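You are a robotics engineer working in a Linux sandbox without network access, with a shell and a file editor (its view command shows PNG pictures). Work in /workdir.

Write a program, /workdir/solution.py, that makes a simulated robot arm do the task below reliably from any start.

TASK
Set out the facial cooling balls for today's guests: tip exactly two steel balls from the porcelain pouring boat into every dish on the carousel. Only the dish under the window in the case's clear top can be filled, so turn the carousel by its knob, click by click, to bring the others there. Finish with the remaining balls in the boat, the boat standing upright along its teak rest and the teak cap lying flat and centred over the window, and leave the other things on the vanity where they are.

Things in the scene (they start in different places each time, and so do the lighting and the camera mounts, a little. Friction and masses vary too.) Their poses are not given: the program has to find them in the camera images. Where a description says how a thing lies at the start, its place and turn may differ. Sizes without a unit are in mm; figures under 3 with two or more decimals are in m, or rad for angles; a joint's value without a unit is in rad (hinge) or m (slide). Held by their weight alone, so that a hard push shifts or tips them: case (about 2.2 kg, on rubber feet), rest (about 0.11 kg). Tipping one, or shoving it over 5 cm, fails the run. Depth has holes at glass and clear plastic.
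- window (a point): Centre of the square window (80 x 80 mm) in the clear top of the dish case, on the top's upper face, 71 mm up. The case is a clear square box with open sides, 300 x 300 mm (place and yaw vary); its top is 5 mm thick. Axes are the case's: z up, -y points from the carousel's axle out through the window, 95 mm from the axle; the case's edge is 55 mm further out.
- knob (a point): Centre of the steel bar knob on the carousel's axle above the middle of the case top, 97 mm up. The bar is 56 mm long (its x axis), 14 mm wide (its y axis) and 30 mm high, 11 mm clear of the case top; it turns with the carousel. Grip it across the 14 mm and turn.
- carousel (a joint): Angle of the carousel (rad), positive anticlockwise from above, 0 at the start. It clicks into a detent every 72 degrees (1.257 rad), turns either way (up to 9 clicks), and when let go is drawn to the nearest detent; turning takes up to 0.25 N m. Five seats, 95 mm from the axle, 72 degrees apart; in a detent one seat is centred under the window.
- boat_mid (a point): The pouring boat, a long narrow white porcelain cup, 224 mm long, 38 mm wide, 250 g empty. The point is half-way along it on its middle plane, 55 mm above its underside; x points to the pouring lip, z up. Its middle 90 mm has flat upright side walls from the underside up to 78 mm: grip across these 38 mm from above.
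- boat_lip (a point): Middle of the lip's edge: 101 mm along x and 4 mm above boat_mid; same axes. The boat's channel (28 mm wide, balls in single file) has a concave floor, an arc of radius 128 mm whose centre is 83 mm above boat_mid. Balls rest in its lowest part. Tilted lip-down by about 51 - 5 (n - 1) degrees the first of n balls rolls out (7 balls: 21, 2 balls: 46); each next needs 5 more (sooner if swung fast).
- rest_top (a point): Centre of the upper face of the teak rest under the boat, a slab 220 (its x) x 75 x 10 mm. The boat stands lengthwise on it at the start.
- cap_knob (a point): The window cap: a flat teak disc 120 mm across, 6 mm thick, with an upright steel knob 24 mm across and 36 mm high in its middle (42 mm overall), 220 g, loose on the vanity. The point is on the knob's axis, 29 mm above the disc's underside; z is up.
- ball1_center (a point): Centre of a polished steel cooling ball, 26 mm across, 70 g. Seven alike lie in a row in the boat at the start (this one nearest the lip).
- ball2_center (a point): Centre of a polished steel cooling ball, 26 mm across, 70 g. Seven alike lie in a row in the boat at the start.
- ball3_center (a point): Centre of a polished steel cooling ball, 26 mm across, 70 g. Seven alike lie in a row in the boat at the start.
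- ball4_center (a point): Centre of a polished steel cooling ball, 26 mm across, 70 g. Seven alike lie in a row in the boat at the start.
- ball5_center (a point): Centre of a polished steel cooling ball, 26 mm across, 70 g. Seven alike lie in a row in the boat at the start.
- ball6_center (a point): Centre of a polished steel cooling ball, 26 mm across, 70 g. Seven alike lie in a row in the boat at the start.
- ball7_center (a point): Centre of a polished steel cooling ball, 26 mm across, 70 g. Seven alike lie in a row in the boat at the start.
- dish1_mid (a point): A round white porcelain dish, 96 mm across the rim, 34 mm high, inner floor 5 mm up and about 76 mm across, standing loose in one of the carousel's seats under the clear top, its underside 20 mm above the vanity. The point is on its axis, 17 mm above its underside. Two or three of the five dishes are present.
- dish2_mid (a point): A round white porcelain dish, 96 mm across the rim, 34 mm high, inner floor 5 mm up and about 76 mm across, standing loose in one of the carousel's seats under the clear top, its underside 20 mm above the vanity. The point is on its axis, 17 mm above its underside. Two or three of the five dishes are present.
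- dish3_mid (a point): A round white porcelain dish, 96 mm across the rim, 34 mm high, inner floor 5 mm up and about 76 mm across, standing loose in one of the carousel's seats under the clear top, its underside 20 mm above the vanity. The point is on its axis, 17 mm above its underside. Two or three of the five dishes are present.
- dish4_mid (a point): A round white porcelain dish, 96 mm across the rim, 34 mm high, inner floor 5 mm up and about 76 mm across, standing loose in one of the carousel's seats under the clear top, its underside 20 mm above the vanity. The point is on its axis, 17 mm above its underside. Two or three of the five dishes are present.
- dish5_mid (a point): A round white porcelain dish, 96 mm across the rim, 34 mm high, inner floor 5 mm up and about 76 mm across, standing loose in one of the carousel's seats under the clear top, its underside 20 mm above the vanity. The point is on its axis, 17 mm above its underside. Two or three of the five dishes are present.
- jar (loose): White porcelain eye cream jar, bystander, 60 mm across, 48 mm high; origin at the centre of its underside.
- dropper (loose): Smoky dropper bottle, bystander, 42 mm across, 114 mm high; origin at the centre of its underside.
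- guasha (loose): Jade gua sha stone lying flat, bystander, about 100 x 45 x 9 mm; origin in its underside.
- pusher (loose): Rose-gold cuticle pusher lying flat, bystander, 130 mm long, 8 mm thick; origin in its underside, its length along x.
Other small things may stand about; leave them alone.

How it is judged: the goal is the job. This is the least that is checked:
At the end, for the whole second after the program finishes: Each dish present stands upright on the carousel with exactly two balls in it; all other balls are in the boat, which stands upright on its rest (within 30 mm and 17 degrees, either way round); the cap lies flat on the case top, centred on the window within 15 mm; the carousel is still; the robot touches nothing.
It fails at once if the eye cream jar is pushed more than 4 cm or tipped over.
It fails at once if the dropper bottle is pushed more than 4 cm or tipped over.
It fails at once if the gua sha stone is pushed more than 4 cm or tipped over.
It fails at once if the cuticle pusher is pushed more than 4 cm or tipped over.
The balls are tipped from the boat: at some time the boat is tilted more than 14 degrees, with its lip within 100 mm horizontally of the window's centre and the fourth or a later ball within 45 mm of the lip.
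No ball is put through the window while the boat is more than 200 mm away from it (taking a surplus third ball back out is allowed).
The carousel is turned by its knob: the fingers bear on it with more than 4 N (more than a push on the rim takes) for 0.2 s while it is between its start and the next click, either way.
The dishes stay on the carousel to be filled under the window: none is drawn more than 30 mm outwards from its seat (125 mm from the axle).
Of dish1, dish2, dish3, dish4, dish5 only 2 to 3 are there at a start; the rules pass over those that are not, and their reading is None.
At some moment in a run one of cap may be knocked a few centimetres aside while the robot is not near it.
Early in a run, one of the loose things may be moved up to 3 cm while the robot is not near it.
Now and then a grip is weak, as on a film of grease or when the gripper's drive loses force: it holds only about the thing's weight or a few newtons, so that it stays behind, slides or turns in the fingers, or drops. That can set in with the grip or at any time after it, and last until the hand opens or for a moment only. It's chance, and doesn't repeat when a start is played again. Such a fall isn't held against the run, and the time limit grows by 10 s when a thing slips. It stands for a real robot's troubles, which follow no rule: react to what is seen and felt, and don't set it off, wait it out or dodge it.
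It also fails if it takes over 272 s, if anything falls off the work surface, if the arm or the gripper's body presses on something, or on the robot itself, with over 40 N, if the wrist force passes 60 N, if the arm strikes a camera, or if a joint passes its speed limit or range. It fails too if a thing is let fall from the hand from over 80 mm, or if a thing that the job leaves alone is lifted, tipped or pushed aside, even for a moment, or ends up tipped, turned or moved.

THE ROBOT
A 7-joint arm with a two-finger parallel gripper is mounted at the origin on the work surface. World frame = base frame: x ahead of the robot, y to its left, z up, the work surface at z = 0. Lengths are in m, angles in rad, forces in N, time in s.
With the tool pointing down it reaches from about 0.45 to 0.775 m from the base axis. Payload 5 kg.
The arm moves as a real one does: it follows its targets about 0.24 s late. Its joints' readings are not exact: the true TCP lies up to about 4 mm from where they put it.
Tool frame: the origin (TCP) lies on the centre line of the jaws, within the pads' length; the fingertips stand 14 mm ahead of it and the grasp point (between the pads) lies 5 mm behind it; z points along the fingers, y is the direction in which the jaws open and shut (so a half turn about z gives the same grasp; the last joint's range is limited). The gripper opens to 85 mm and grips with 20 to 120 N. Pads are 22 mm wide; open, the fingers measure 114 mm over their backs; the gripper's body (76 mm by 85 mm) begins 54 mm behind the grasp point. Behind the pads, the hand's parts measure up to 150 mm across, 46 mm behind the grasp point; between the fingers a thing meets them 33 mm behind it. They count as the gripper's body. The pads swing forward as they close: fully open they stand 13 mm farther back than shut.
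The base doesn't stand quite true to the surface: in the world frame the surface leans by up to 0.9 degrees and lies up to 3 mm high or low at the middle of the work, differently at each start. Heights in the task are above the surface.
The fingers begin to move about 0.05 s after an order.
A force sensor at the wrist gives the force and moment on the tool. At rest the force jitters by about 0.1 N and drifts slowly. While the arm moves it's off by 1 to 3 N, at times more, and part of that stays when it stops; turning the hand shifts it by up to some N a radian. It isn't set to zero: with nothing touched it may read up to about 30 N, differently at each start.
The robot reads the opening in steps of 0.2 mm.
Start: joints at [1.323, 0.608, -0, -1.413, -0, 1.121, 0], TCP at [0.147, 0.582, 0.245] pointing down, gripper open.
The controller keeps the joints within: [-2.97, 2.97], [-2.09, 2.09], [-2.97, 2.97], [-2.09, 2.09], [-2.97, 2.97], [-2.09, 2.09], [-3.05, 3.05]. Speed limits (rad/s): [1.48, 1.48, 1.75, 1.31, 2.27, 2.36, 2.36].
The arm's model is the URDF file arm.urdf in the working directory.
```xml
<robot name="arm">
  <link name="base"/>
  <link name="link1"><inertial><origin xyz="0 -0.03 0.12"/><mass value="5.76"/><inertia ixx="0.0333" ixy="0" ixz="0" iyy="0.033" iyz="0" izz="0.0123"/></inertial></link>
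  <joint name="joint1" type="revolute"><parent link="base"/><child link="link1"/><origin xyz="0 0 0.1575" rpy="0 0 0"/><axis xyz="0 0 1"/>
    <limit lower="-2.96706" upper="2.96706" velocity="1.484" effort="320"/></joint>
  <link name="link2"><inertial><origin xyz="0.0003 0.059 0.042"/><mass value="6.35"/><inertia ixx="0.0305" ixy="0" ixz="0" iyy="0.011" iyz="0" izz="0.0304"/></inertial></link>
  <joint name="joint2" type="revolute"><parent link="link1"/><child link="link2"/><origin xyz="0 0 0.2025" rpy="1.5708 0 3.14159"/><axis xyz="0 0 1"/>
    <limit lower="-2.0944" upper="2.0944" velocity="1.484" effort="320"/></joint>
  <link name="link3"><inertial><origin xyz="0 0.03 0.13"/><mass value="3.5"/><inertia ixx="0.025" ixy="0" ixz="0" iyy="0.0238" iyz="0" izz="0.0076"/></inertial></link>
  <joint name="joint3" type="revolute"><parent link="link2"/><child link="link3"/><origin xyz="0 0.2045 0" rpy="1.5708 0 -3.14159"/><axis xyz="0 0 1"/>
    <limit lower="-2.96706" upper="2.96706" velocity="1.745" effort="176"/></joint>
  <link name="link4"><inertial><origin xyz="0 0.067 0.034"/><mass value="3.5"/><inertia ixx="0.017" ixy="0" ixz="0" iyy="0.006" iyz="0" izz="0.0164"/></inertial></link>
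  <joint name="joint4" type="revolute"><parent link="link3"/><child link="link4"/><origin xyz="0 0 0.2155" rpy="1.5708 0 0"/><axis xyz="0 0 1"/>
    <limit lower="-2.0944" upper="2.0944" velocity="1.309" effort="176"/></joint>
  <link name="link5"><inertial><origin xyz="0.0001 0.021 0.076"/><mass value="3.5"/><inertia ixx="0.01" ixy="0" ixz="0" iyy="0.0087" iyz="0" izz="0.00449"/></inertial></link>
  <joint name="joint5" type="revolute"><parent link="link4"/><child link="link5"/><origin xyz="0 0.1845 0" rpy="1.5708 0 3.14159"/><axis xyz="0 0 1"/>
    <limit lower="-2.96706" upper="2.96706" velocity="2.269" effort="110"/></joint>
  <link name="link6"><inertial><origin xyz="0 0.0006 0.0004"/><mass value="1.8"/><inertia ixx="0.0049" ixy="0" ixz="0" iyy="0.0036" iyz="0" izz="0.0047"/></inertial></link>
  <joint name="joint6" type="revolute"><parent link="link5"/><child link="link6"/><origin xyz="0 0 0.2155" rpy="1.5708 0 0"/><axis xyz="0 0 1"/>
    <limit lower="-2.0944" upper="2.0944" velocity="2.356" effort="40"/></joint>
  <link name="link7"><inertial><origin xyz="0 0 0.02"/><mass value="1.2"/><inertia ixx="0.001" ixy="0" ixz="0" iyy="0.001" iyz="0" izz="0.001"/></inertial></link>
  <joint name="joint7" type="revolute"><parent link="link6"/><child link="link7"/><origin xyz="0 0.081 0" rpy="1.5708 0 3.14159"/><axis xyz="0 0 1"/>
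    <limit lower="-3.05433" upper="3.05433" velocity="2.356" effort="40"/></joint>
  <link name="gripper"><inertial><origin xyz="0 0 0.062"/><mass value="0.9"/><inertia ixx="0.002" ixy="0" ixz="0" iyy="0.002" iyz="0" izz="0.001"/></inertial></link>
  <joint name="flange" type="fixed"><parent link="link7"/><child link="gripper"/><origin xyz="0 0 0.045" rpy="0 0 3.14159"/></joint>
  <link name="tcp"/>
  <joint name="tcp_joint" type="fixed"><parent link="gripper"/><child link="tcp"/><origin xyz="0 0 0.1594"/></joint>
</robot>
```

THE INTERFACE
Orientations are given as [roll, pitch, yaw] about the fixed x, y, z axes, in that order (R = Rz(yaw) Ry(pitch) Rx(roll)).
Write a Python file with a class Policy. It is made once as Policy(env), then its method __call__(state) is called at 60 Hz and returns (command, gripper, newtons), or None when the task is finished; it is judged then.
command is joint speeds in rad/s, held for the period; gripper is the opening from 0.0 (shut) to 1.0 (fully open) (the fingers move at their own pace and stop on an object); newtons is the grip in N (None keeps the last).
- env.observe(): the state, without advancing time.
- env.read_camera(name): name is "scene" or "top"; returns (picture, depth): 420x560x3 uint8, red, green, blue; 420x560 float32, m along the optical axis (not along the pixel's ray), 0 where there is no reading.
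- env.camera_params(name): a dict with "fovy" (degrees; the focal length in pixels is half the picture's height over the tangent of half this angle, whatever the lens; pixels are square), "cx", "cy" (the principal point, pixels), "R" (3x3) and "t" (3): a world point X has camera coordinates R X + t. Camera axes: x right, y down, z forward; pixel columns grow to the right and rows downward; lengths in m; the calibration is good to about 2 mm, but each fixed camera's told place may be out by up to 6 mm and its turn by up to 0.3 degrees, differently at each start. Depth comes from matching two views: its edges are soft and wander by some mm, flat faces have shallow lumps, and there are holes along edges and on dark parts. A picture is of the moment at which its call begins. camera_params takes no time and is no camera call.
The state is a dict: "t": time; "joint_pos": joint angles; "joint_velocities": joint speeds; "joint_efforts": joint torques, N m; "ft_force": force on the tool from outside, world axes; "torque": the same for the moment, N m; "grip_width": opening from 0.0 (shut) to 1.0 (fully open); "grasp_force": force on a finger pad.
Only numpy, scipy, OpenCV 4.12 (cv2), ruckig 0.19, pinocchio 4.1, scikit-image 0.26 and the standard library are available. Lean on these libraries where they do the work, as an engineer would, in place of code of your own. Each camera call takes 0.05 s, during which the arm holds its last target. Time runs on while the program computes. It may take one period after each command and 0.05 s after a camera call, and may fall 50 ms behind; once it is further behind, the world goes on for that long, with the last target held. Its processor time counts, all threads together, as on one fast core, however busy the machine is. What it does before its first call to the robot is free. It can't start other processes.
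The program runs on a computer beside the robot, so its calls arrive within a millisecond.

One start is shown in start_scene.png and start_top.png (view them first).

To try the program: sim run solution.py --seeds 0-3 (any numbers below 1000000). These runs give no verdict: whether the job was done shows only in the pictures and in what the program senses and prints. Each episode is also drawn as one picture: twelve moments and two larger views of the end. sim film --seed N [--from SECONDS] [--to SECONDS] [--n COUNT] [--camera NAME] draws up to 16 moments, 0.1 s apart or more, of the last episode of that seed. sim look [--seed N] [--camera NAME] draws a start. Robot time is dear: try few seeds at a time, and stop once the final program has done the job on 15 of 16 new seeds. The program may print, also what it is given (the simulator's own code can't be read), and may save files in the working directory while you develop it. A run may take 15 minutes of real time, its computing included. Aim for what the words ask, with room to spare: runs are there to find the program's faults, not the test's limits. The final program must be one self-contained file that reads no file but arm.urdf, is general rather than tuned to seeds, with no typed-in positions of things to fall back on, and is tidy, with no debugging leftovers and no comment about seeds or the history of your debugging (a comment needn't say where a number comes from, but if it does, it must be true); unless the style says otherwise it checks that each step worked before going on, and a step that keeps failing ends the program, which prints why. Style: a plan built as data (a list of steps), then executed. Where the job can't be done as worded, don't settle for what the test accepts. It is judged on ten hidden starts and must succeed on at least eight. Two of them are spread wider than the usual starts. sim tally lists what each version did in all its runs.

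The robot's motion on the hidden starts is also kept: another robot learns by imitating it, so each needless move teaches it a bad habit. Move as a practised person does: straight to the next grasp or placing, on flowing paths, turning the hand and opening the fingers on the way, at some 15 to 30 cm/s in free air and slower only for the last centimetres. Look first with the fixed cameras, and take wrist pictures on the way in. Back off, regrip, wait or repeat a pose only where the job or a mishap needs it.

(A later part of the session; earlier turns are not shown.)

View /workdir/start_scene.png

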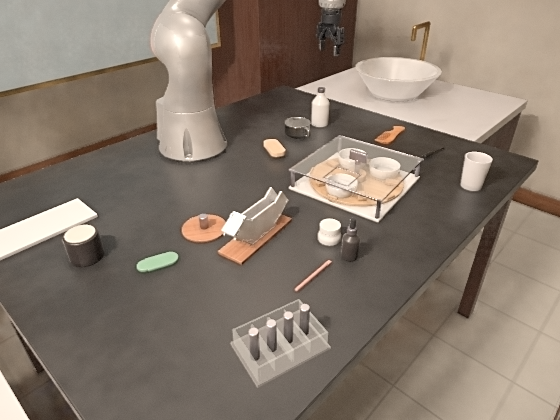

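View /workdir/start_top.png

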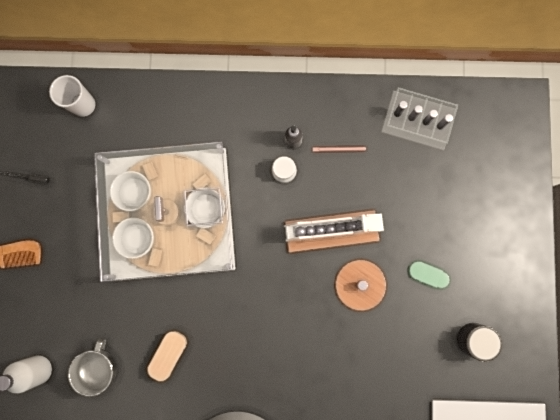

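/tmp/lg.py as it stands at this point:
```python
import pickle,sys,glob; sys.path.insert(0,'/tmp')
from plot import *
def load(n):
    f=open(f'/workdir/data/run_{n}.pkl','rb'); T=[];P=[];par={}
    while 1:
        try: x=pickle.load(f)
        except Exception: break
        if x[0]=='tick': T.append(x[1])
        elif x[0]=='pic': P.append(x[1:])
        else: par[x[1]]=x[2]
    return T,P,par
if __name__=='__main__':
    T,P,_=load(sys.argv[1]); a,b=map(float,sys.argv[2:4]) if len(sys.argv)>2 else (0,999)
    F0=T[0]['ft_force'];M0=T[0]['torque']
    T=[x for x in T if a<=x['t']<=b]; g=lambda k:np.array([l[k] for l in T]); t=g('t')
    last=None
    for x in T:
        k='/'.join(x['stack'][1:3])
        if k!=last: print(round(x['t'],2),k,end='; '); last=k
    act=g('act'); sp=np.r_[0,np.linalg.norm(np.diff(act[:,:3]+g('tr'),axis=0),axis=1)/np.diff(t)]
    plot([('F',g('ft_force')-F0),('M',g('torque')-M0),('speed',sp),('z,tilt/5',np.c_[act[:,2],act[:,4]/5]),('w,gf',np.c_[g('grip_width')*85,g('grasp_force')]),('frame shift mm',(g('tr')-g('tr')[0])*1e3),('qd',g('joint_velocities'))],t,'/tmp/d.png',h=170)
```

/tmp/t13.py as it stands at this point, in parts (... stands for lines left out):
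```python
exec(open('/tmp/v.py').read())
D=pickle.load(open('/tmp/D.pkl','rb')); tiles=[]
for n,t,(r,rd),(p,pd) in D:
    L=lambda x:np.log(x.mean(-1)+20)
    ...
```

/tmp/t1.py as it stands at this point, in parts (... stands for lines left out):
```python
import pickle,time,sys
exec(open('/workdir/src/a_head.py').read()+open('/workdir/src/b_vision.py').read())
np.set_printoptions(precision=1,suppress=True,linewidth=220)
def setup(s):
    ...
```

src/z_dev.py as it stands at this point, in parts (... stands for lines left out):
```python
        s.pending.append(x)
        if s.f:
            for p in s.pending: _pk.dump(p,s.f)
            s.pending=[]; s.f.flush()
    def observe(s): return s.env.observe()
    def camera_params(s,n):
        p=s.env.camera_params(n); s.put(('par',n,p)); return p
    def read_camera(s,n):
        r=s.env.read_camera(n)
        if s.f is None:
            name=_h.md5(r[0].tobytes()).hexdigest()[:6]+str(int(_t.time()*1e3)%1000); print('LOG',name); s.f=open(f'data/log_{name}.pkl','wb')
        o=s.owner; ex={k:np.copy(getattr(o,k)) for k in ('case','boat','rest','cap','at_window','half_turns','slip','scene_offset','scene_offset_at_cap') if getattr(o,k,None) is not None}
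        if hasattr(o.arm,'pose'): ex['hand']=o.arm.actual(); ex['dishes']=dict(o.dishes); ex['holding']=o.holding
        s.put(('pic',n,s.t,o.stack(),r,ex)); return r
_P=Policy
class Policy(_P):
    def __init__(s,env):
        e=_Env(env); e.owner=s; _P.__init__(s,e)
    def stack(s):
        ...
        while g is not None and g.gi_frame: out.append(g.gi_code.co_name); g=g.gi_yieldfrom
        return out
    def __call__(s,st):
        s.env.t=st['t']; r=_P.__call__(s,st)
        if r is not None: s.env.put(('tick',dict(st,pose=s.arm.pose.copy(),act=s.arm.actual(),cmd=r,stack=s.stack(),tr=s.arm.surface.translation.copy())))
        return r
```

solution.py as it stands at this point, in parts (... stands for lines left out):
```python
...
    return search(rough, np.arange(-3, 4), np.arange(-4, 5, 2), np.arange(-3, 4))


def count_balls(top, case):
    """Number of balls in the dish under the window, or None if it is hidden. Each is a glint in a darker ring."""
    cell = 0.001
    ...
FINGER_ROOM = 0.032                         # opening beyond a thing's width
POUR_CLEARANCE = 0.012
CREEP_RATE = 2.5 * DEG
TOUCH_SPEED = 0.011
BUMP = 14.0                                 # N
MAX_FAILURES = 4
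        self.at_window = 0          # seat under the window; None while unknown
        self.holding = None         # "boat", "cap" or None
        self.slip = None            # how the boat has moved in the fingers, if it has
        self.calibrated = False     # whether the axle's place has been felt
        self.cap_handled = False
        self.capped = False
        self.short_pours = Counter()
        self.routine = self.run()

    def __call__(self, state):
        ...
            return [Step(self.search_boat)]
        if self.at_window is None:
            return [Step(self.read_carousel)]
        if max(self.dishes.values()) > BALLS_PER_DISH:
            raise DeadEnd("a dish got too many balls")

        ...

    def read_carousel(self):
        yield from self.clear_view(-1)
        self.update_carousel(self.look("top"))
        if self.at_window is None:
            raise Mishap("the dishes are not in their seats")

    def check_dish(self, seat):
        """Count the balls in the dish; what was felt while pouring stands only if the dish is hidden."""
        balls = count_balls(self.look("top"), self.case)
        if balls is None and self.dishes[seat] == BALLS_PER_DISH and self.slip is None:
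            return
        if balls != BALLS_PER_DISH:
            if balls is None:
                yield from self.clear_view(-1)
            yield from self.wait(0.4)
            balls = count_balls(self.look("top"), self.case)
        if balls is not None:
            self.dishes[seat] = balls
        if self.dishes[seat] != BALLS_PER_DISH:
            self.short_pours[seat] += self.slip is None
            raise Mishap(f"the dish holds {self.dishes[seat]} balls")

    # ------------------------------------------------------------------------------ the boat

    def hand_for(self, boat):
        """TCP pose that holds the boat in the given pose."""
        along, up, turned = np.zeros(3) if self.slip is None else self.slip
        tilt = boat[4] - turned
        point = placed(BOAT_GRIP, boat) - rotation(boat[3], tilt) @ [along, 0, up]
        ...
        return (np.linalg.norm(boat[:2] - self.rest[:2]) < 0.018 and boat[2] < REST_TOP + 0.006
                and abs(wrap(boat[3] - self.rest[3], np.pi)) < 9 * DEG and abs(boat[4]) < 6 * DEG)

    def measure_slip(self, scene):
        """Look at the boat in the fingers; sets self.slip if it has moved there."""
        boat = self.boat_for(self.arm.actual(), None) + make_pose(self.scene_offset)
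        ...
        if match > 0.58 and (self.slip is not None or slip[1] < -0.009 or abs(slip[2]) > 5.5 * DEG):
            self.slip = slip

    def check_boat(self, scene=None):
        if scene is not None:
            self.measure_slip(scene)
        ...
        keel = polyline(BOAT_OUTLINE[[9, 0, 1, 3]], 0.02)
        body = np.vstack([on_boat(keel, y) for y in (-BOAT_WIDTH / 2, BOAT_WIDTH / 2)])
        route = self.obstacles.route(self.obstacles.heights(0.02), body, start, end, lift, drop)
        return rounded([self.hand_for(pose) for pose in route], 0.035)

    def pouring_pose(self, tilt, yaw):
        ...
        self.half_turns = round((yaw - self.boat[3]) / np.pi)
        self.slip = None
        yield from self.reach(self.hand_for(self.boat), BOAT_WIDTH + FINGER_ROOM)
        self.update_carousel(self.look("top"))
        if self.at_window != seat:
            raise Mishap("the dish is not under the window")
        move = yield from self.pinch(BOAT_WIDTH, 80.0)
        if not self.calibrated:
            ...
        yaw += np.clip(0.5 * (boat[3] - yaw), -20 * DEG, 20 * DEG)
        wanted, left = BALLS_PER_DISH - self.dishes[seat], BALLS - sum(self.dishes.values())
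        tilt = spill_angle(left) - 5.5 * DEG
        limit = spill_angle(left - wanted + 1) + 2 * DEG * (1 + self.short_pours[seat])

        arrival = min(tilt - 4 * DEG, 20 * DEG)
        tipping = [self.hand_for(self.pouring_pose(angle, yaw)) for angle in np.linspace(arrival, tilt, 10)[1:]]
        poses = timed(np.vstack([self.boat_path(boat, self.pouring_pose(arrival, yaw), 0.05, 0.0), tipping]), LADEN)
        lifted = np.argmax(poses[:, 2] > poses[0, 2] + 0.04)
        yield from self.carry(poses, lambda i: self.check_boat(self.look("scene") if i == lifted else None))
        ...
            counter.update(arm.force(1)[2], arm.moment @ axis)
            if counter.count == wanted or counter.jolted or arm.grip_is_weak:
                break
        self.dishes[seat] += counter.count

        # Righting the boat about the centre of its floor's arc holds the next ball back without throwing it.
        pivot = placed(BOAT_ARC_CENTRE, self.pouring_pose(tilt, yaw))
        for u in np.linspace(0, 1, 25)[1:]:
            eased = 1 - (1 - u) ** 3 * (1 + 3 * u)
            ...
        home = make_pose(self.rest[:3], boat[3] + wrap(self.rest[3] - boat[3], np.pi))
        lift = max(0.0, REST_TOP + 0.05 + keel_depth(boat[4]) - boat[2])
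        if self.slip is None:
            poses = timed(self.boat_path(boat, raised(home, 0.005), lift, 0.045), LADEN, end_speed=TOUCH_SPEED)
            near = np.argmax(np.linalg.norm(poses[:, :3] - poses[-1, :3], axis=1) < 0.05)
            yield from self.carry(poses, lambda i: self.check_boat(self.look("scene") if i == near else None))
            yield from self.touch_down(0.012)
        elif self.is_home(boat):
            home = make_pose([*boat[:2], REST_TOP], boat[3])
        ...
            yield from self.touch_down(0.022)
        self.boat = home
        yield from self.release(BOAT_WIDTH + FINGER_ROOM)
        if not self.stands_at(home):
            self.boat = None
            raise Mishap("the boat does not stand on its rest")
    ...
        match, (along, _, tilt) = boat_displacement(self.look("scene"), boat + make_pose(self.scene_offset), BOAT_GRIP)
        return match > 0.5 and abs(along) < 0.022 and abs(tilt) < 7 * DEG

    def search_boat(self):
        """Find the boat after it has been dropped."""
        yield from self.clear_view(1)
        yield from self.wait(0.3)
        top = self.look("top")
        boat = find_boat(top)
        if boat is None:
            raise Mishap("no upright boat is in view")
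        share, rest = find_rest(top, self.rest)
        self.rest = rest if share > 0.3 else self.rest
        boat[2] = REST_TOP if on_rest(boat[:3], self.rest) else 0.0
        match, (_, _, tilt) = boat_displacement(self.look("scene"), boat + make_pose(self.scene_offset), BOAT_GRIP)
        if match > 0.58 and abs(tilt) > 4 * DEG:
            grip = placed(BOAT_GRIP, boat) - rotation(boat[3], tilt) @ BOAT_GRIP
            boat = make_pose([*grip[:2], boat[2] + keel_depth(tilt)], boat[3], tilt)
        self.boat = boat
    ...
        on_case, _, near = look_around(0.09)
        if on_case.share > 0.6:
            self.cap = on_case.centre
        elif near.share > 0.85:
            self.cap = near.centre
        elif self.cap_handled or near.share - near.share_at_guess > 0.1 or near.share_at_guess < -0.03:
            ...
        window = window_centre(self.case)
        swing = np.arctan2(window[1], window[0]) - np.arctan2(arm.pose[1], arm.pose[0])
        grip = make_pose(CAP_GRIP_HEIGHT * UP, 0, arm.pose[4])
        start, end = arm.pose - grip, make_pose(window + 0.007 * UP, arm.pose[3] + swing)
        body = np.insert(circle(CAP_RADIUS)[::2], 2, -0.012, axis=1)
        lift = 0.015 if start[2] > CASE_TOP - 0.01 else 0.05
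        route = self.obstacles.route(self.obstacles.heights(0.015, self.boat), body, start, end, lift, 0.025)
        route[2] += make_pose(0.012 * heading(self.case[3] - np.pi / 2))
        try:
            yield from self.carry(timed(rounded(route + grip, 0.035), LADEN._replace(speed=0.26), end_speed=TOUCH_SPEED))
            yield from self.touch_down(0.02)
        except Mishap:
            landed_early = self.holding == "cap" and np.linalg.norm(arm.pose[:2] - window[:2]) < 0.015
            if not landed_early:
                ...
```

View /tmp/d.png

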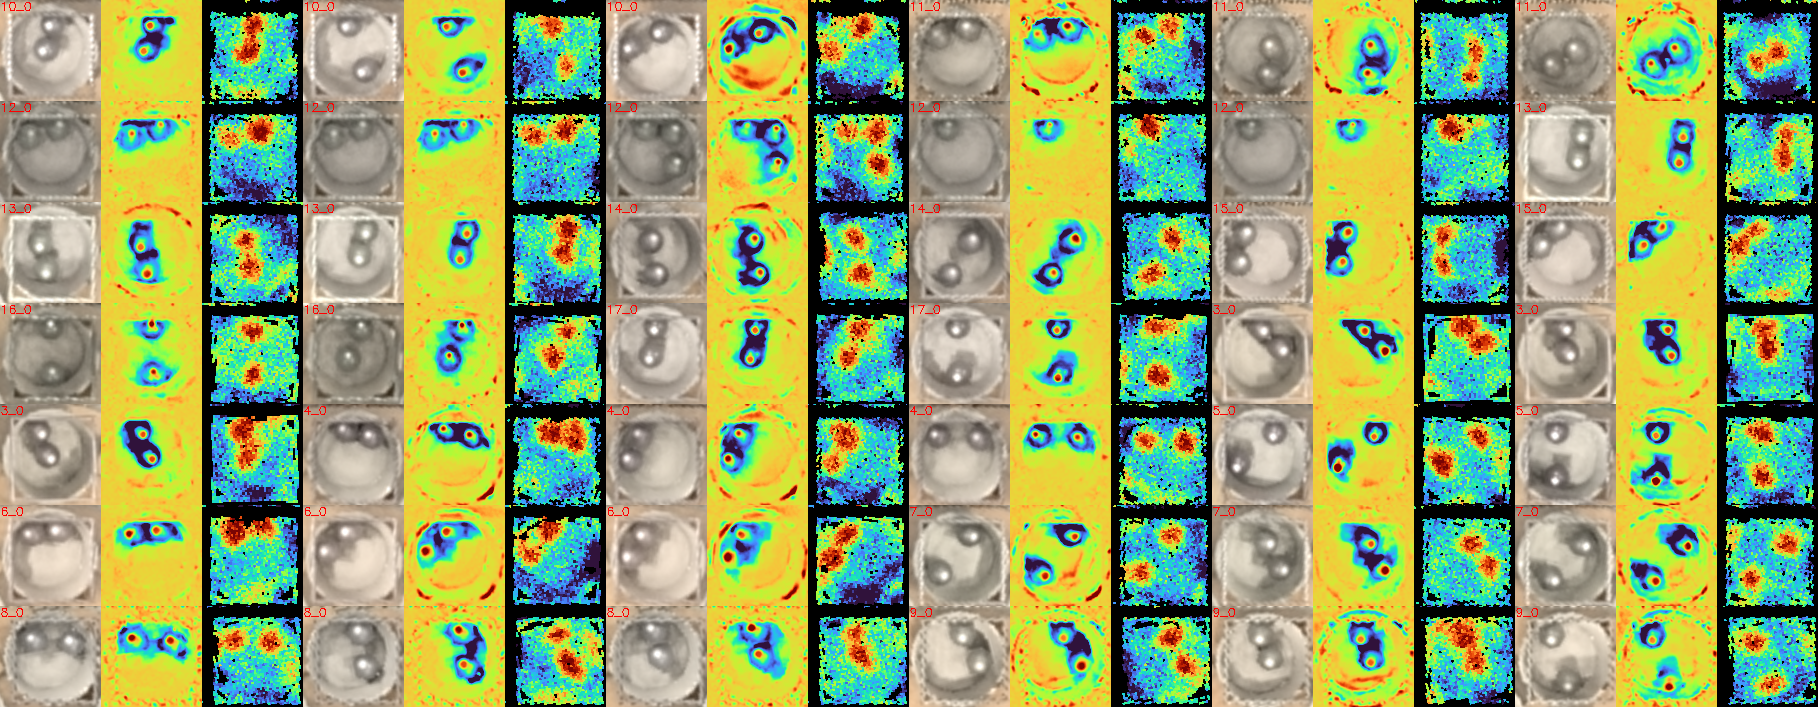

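```bash
cd /workdir; cat > /tmp/t14.py <<'E'
exec(open('/tmp/v.py').read())
D=pickle.load(open('/tmp/D.pkl','rb'))
def score(r,rd,p,pd):
    L=lambda x:np.log(x.mean(-1,dtype=np.float32)+20)
    shade=cv2.GaussianBlur(L(p)-L(r),(0,0),1.5)
    ring=(abs(np.hypot(*np.mgrid[-10:11,-10:11])-8)<1.5).astype(np.float32)
    around=cv2.filter2D(shade,-1,ring/ring.sum())
    ok=np.isfinite(pd-rd).astype(np.float32)
    rise=cv2.GaussianBlur(np.nan_to_num(pd-rd).astype(np.float32),(0,0),3)/np.maximum(cv2.GaussianBlur(ok,(0,0),3),.3)
    a,b,c=np.clip(rise/.018,0,1.2),np.clip((shade-around)/.35,0,1.2),np.clip(-around/.3,0,1)
    s=np.cbrt(a*a*b*c)*1 if 0 else a*np.sqrt(b*c)
    s[np.hypot(*np.mgrid[-50:51,-50:51])>37]=0
    yy,xx=np.mgrid[:101,:101]; out=[]
    for k in range(4):
        i=np.unravel_index(s.argmax(),s.shape); out.append(s[i]); s[np.hypot(yy-i[0],xx-i[1])<19]=0
    return np.array(out)
np.set_printoptions(precision=2)
for i,(n,t,(r,rd),(p,pd)) in enumerate(D): print(n,score(r,rd,p,pd),end='\n' if i%3==2 else ' | ')
E
python /tmp/t14.py; python /tmp/lg.py 14_0 37 48; cp /tmp/d.png /tmp/d3.png; python /tmp/lg.py 16_0 37 52
```

View /tmp/d3.png

View /tmp/d.png

```text
10_0 [1.31 1.31 0.2  0.1 ] | 10_0 [1.18 0.93 0.13 0.11] | 10_0 [1.31 1.08 0.47 0.27]
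11_0 [1.08 1.01 0.15 0.12] | 11_0 [1.1  1.   0.05 0.04] | 11_0 [1.18 1.04 0.1  0.09]
12_0 [1.05 0.81 0.22 0.13] | 12_0 [1.14 1.02 0.16 0.09] | 12_0 [1.31 1.25 0.76 0.19]
12_0 [0.96 0.13 0.1  0.02] | 12_0 [0.97 0.13 0.05 0.04] | 13_0 [1.15 1.1  0.1  0.05]
13_0 [1.06 1.05 0.13 0.12] | 13_0 [1.31 1.08 0.2  0.15] | 14_0 [1.31 1.26 0.2  0.19]
14_0 [1.31 1.25 0.12 0.11] | 15_0 [1.16 1.13 0.02 0.02] | 15_0 [1.2  0.82 0.19 0.01]
16_0 [1.27 1.06 0.12 0.12] | 16_0 [1.31 0.97 0.17 0.12] | 17_0 [1.26 1.24 0.27 0.11]
17_0 [1.31 1.2  0.22 0.13] | 3_0 [1.31 1.09 0.32 0.26] | 3_0 [1.31 1.27 0.16 0.12]
3_0 [1.31 1.17 0.23 0.22] | 4_0 [1.26 1.24 0.57 0.27] | 4_0 [1.21 1.03 0.33 0.1 ]
4_0 [1.23 0.83 0.18 0.15] | 5_0 [1.31 1.31 0.13 0.12] | 5_0 [1.31 1.27 0.21 0.16]
6_0 [1.28 1.15 0.14 0.12] | 6_0 [1.31 0.92 0.29 0.06] | 6_0 [1.31 0.95 0.13 0.11]
7_0 [1.15 1.12 0.05 0.05] | 7_0 [1.25 1.02 0.12 0.11] | 7_0 [1.26 1.23 0.1  0.08]
8_0 [1.24 1.11 0.25 0.12] | 8_0 [1.31 1.05 0.25 0.22] | 8_0 [1.31 0.91 0.13 0.09]
9_0 [1.26 1.08 0.37 0.13] | 9_0 [1.31 1.18 0.43 0.32] | 9_0 [1.17 0.83 0.1  0.09]
37.0 take_cap/reach; 38.02 take_cap/pinch; 38.75 lay_cap/carry; 39.53 take_cap/reach; 40.85 take_cap/pinch; 41.58 lay_cap/carry; 45.25 lay_cap/touch_down; 46.18 lay_cap/release; 46.4 check_cap/follow; 47.08 check_cap/wait; 37.0 take_cap/reach; 38.65 take_cap/pinch; 39.38 lay_cap/carry; 40.13 take_cap/locate_cap; 42.98 take_cap/reach; 45.97 take_cap/pinch; 46.7 lay_cap/carry; 49.22 lay_cap/touch_down; 49.73 lay_cap/release; 49.95 check_cap/follow; 50.63 check_cap/wait;
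```

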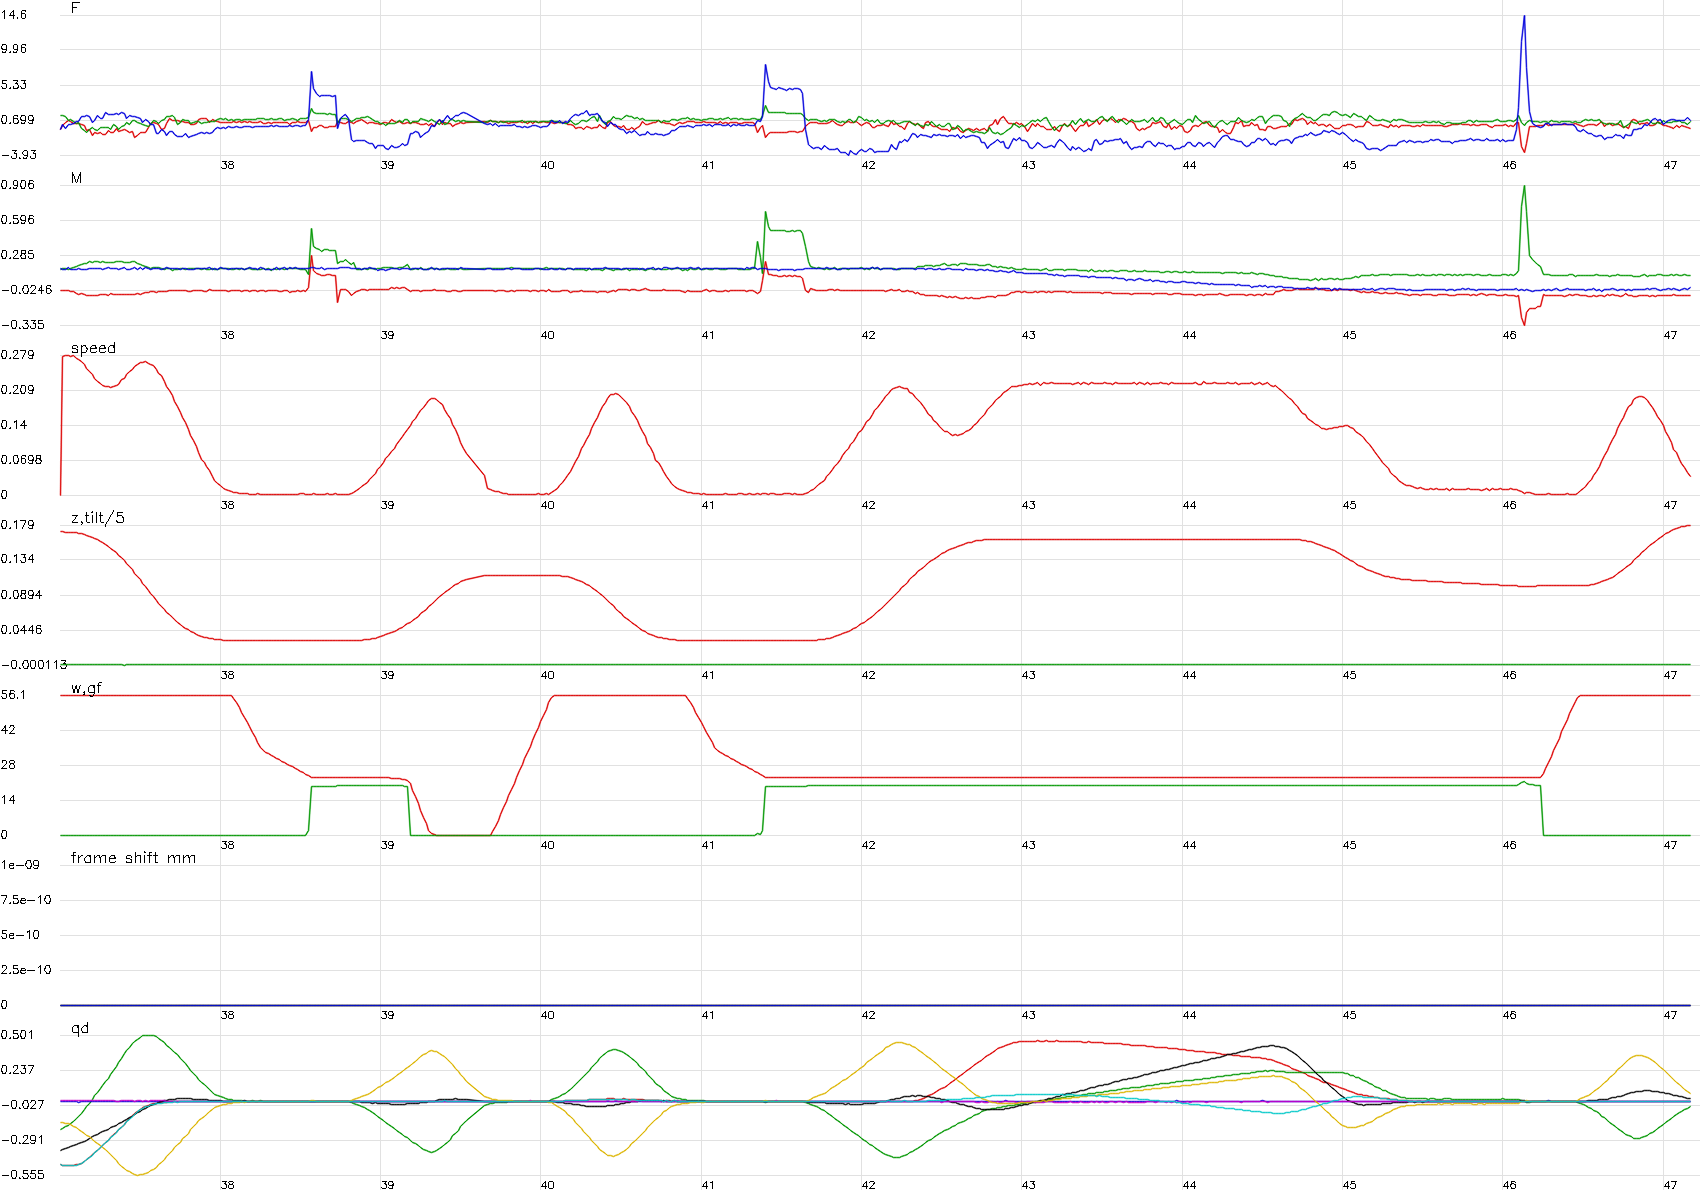

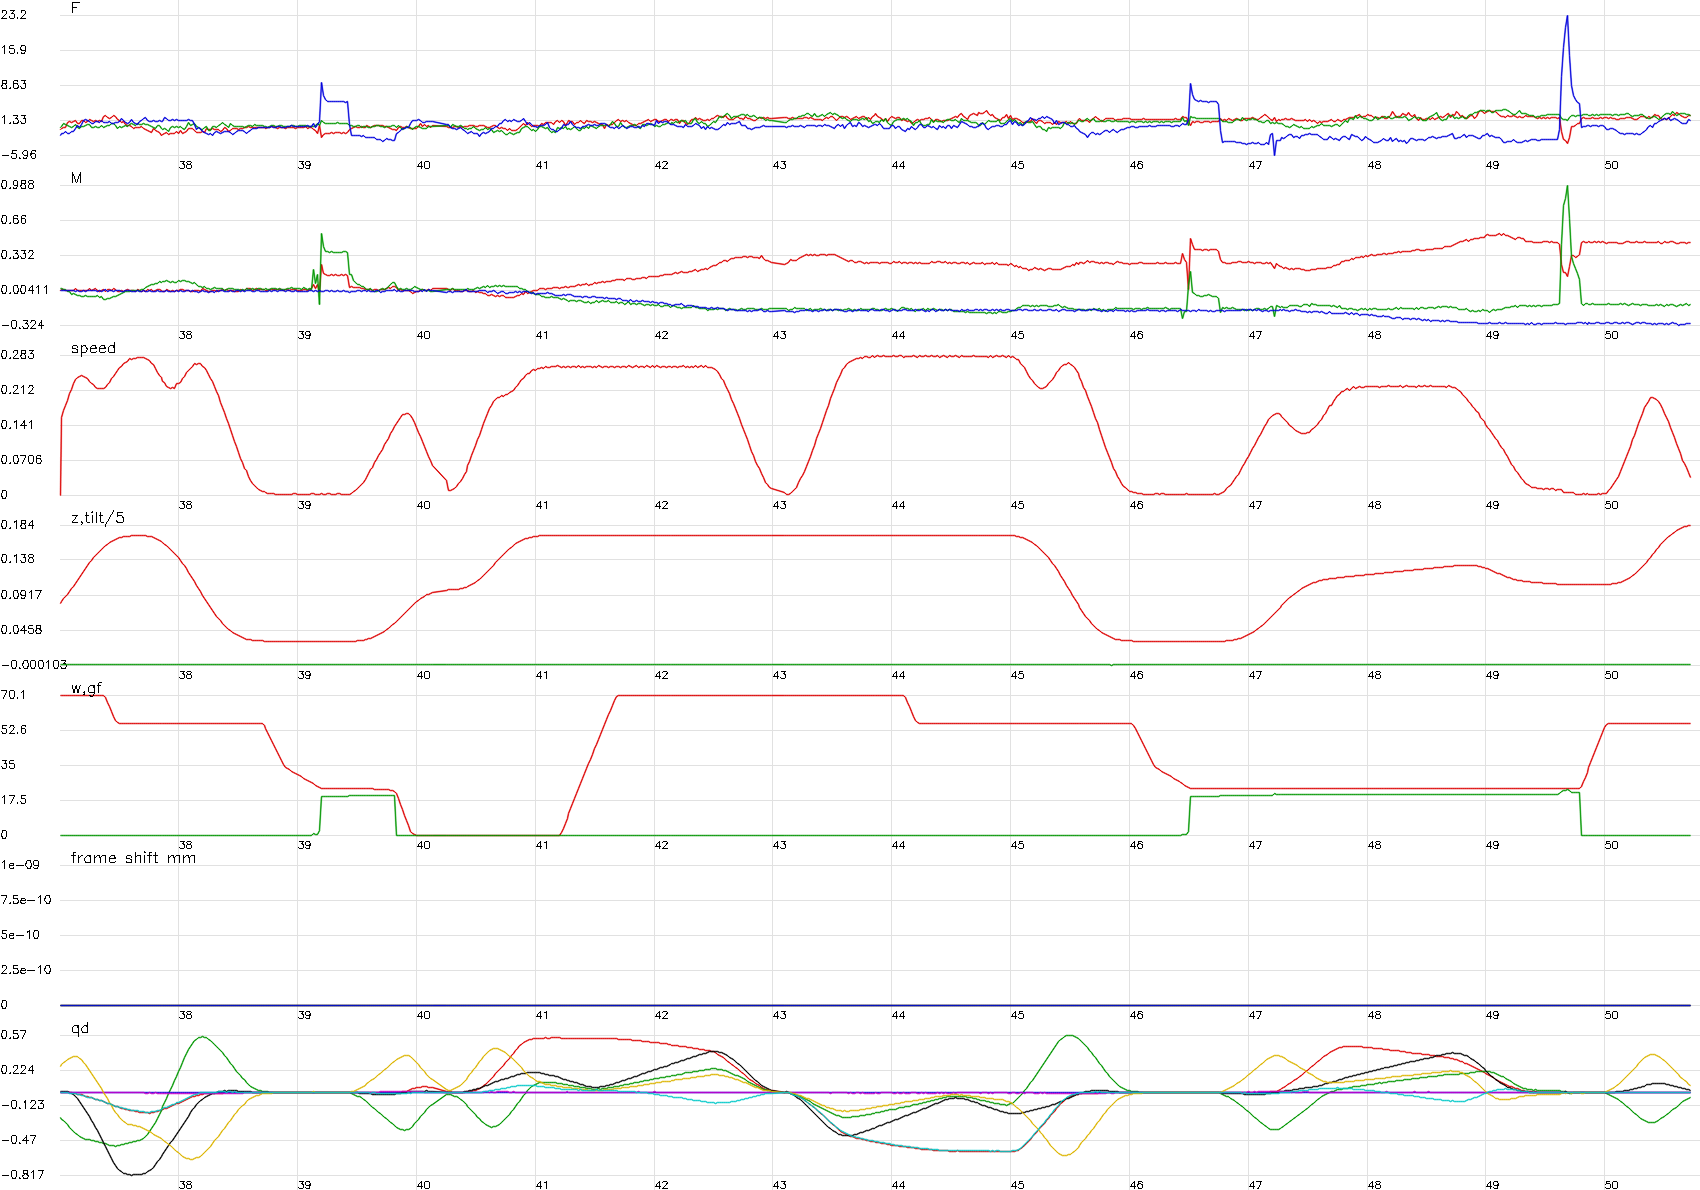

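```bash
cd /workdir/src; python - <<'E'
s=open('b_vision.py').read()
s=s[:s.index("def count_balls")]+'''def dish_picture(top, case):
    """(log brightness, height) over the dish under the window on a 1 mm grid, or None if it is hidden."""
    grid = flat_grid(make_pose(seat_centre(case, 0, DISH_FLOOR + 1.5 * BALL_RADIUS), case[3]), 0.05, 0.05, 0.001)
    height = top.nearer_by(grid).astype(np.float32)
    middle = height[np.hypot(*np.mgrid[-50:51, -50:51]) < 36]
    if (middle > 0.06).any() or np.isnan(middle).mean() > 0.3:
        return None
    return np.log(top.sample(top.picture, grid, cv2.INTER_CUBIC).mean(axis=-1, dtype=np.float32) + 20), height


def ball_scores(dish, empty):
    """Scores of the best ball candidates in a dish picture, about 1 for a ball.

    Against the picture of the empty dish, a ball is a raised spot with a glint amid a dark ring.
    """
    shade = cv2.GaussianBlur(dish[0] - empty[0], (0, 0), 1.5)
    ring = (abs(np.hypot(*np.mgrid[-10:11, -10:11]) - 8) < 1.5).astype(np.float32)
    around = cv2.filter2D(shade, -1, ring / ring.sum())
    rise = dish[1] - empty[1]
    read = cv2.GaussianBlur(np.isfinite(rise).astype(np.float32), (0, 0), 3)
    rise = cv2.GaussianBlur(np.nan_to_num(rise), (0, 0), 3) / np.maximum(read, 0.3)
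    score = np.clip(rise / 0.018, 0, 1.2) * np.sqrt(np.clip((shade - around) / 0.35, 0, 1.2)
                                                    * np.clip(-around / 0.3, 0, 1))
    rows, columns = np.indices(score.shape)
    score[np.hypot(rows - 50, columns - 50) > 37] = 0
    scores = []
    for _ in range(BALLS_PER_DISH + 2):
        row, column = np.unravel_index(score.argmax(), score.shape)
        scores.append(score[row, column])
        score[np.hypot(rows - row, columns - column) < 20] = 0
    return np.array(scores)

'''
open('b_vision.py','w').write(s)

s=open('d_task.py').read()
def rep(a,b,n=1):
    global s
    assert s.count(a)>=1,a
    s=s.replace(a,b)
def between(a,b,new):
    global s
    i=s.index(a); j=s.index(b,i); s=s[:i]+new+s[j:]
between("    def check_dish","    # ------------------------------------------------------------------------------ the boat",'''    def check_dish(self, seat):
        """Check the number of balls felt to leave against the top camera, unless the arm hides the dish."""
        def counted():
            dish = dish_picture(self.look("top"), self.case)
            if dish is None or self.empty_dishes[seat] is None:
                return self.dishes[seat]
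            scores = ball_scores(dish, self.empty_dishes[seat])
            sure, possible = (0.8, 0.35) if self.slip is None else (0.65, 0.55)
            return int(np.clip(self.dishes[seat], (scores > sure).sum(), (scores > possible).sum()))

        balls = counted()
        if balls != self.dishes[seat]:
            yield from self.wait(0.5)
            balls = counted()
        if balls == self.dishes[seat] and balls < BALLS_PER_DISH and self.slip is None:
            self.extra_tilt[seat] += 2 * DEG
        self.dishes[seat] = balls
        if balls != BALLS_PER_DISH:
            raise Mishap(f"the dish holds {balls} instead of {BALLS_PER_DISH} balls")

''')
rep("        self.short_pours = Counter()\n","        self.empty_dishes = {}      # seat: picture of its dish before the first pour\n        self.unchecked = None       # seat that has been poured into but not yet looked at\n        self.extra_tilt = Counter()\n")
rep("2 * DEG * (1 + self.short_pours[seat])","2 * DEG + self.extra_tilt[seat]")
rep('''        self.update_carousel(self.look("top"))
        if self.at_window != seat:
            raise Mishap("the dish is not under the window")
''','''        top = self.look("top")
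        self.update_carousel(top)
        if self.at_window != seat:
            raise Mishap("the dish is not under the window")
        if seat not in self.empty_dishes:
            self.empty_dishes[seat] = dish_picture(top, self.case)
        self.boat_bias = self.seen_displacement(self.look("scene"), self.boat, 0)[1] * [1, 1, 0]
''')
between("    def measure_slip","    def check_boat",'''    def seen_displacement(self, scene, boat, bias):
        """How the boat lies from the given pose, or None if it is not there."""
        match, displacement = boat_displacement(scene, boat + make_pose(self.scene_offset), BOAT_GRIP)
        return displacement - bias if match > 0.56 else None

    def measure_slip(self, scene):
        """Look at the boat in the fingers; sets self.slip if it has moved there."""
        slip = self.seen_displacement(scene, self.boat_for(self.arm.actual(), None), self.boat_bias)
        if slip is not None and (self.slip is not None or slip[1] < -0.008 or abs(slip[2]) > 5.5 * DEG):
            self.slip = slip

''')
rep('''        self.boat_bias = self.seen_displacement(self.look("scene"), self.boat, 0)[1] * [1, 1, 0]
''','''        if self.is_home(self.boat):
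            bias = self.seen_displacement(self.look("scene"), self.boat, 0)
            self.boat_bias = self.boat_bias if bias is None else np.clip(bias, -0.012, 0.012) * [1, 1, 0]
''')
rep("        self.calibrated = False ","        self.boat_bias = np.zeros(3)    # the slip that the scene camera shows when there is none\n        self.calibrated = False ")
between("        if not self.stands_at(home):","    def search_boat",'''        off = self.seen_displacement(self.look("scene"), home, self.boat_bias)
        if off is None and self.slip is None:
            return
        if off is None or abs(off[0]) > 0.015 or abs(off[2]) > 7 * DEG:
            self.boat = None
            raise Mishap("the boat does not stand where it was put")

''')
between('''        match, (_, _, tilt) = boat_displacement(self.look("scene")''',"            grip = placed",'''        off = self.seen_displacement(self.look("scene"), boat, self.boat_bias)
        if off is not None and abs(off[2]) > 4 * DEG:
            tilt = off[2]
''')
rep("        self.dishes[seat] += counter.count\n","""        self.dishes[seat] += counter.count
        if counter.jolted or arm.grip_is_weak:
            self.slip = np.zeros(3)
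""")
rep('''        poses = timed(np.vstack([self.boat_path(boat''','''        self.unchecked = seat
        poses = timed(np.vstack([self.boat_path(boat''')
rep("        self.dishes[seat] = balls\n","        self.dishes[seat], self.unchecked = balls, None\n")
rep('''        if max(self.dishes.values())''','''        if self.unchecked is not None:
            return [Step(self.check_dish, (self.unchecked,))]
        if max(self.dishes.values())''')
between("        if balls != BALLS_PER_DISH:\n            raise","    # ------------------------------------------------------------------------------ the boat",'''        if balls != BALLS_PER_DISH and (balls or self.slip is None):
            raise Mishap(f"the dish holds {balls} instead of {BALLS_PER_DISH} balls")

''')
rep('''        return rounded([self.hand_for(pose) for pose in route], 0.035)''','''        distance = np.linalg.norm(end[:2] - start[:2])
        if distance > 0.13:
            # The boat is kept level except for the last stretch at the case.
            share = 0.08 / distance
            level = route[1] + (route[2] - route[1]) * (share if start[4] > end[4] else 1 - share)
            route = np.insert(route, 2, make_pose(level[:3], level[3]), axis=0)
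        return rounded([self.hand_for(pose) for pose in route], 0.035)''')
rep("TOUCH_SPEED = 0.011","TOUCH_SPEED = 0.016")
rep("raised(home, 0.005), lift, 0.045)","raised(home, 0.011), lift, 0.04)")
rep("yield from self.touch_down(0.012)","yield from self.touch_down(0.02)")
rep("window + 0.007 * UP","window + 0.018 * UP"); rep("start, end, lift, 0.025)","start, end, lift, 0.02)"); rep("            yield from self.touch_down(0.02)\n        except","            yield from self.touch_down(0.032)\n        except")
rep("elif near.share > 0.85:","elif near.share > 0.75:")
open('d_task.py','w').write(s)

s=open('z_dev.py').read()
rep("s.f=open(f'data/log_{name}.pkl','wb')","s.name=name; s.k=0; s.f=open(f'data/log_{name}.00','wb')")
rep("s.pending=[]; s.f.flush()","s.pending=[]; s.f.flush()\n            if s.f.tell()>4e7: s.k+=1; s.f=open(f'data/log_{s.name}.{s.k:02d}','wb')")
rep("'slip',","'slip','boat_bias',")
rep("        s.env.t=st['t']; r=_P.__call__(s,st)\n","""        s.env.t=st['t']; real=st
        if INJECT and s.weak: st=dict(st,grasp_force=s.arm.newtons if st['grasp_force']>.3 else 0.)
        r=_P.__call__(s,st)
        if INJECT and r is not None:
            k=s.stack()[1]
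            s.t0=s.t0 if k==s.k0 else st['t']; s.k0=k
            if not s.done and k==INJECT[0] and st['t']-s.t0>INJECT[1] and s.holding:
                s.done=s.weak=True; s.tw=st['t']; s.g=real['grip_width']+.005; print('INJECT',round(st['t'],2))
            if s.weak:
                if r[1]>0 or st['t']-s.tw>INJECT[2] or (real['grip_width']*85<s.held_width*1e3-1.5): s.weak=False
                else:
                    s.g+=np.clip(real['grasp_force']-INJECT[3],-3,3)*3e-4; r=(r[0],float(s.g),20.)
        st=real
""")
rep("class Policy(_P):\n","INJECT=None\nclass Policy(_P):\n    weak=done=False; k0=None; t0=0\n")
open('z_dev.py','w').write(s)
E
cat > ../go.sh <<'E'
#!/bin/bash
cd /workdir
cat src/a_head.py src/b_vision.py src/c_motion.py src/d_task.py > solution.py.$$; mv solution.py.$$ solution.py
[ -z "$1" ] && exit
F=dev.py; [ -n "$2" ] && F=inject_$1.py
cat solution.py src/z_dev.py | sed "s/^INJECT=None/INJECT=${2:-None}/" > $F
sim run $F --seeds $1 > /tmp/out$$.txt 2>&1
python - /tmp/out$$.txt <<'P'
import re,os,sys
s=None
for l in open(sys.argv[1]):
    m=re.match(r'seed (\d+):',l)
    if m: s=m[1]
    m=re.search(r'LOG (\w+)',l)
    if m:
        k=0
        while os.path.exists(f'data/run_{s}_{k}.pkl'): k+=1
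        os.system(f'cat data/log_{m[1]}.* > data/run_{s}_{k}.pkl; rm data/log_{m[1]}.*'); print(f'    log {s}_{k}')
    elif 'printed:' not in l: print(l.replace('(forces smoothed over 0.04 s; joint_speed as a share of its limit)','').rstrip())
P
E
cd ..; df -h . | tail -1; ./go.sh 12; ./go.sh 17 "('pour',1.1,99,2.5)";  ./go.sh 13 "('pour',4.8,99,2.5)"
```

```text
/dev/vda        252G  3.5G   78G   5% /
seed 12: ran (81.23 s, 0.05 s of it while the program computed)
  peaks : {'wrist_N': 26.08, 'joint_speed': 0.62}
    log 12_1
    14.6 s, check_dish: the dish holds 1 instead of 2 balls.
    57.2 s, pour: the boat is slipping in the fingers.
    Done after 79.9 s.
seed 12 drawn, picture: /workdir/pics/film_38_12.png
1 run
seed 17: ran (56.6 s)
  peaks : {'wrist_N': 24.92, 'joint_speed': 0.54}
    log 17_1
    INJECT 6.88
    7.4 s, pour: the boat is slipping in the fingers.
    8.2 s, stand_boat: the boat slipped out of the fingers.
    Done after 55.2 s.
seed 17 drawn, picture: /workdir/pics/film_39_17.png
1 run
seed 13: ran (62.1 s)
  peaks : {'wrist_N': 24.22, 'joint_speed': 0.74}
    log 13_1
    INJECT 10.37
    11.7 s, stand_boat: the boat slipped out of the fingers.
    Done after 60.8 s.
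seed 13 drawn, picture: /workdir/pics/film_40_13.png
1 run
```

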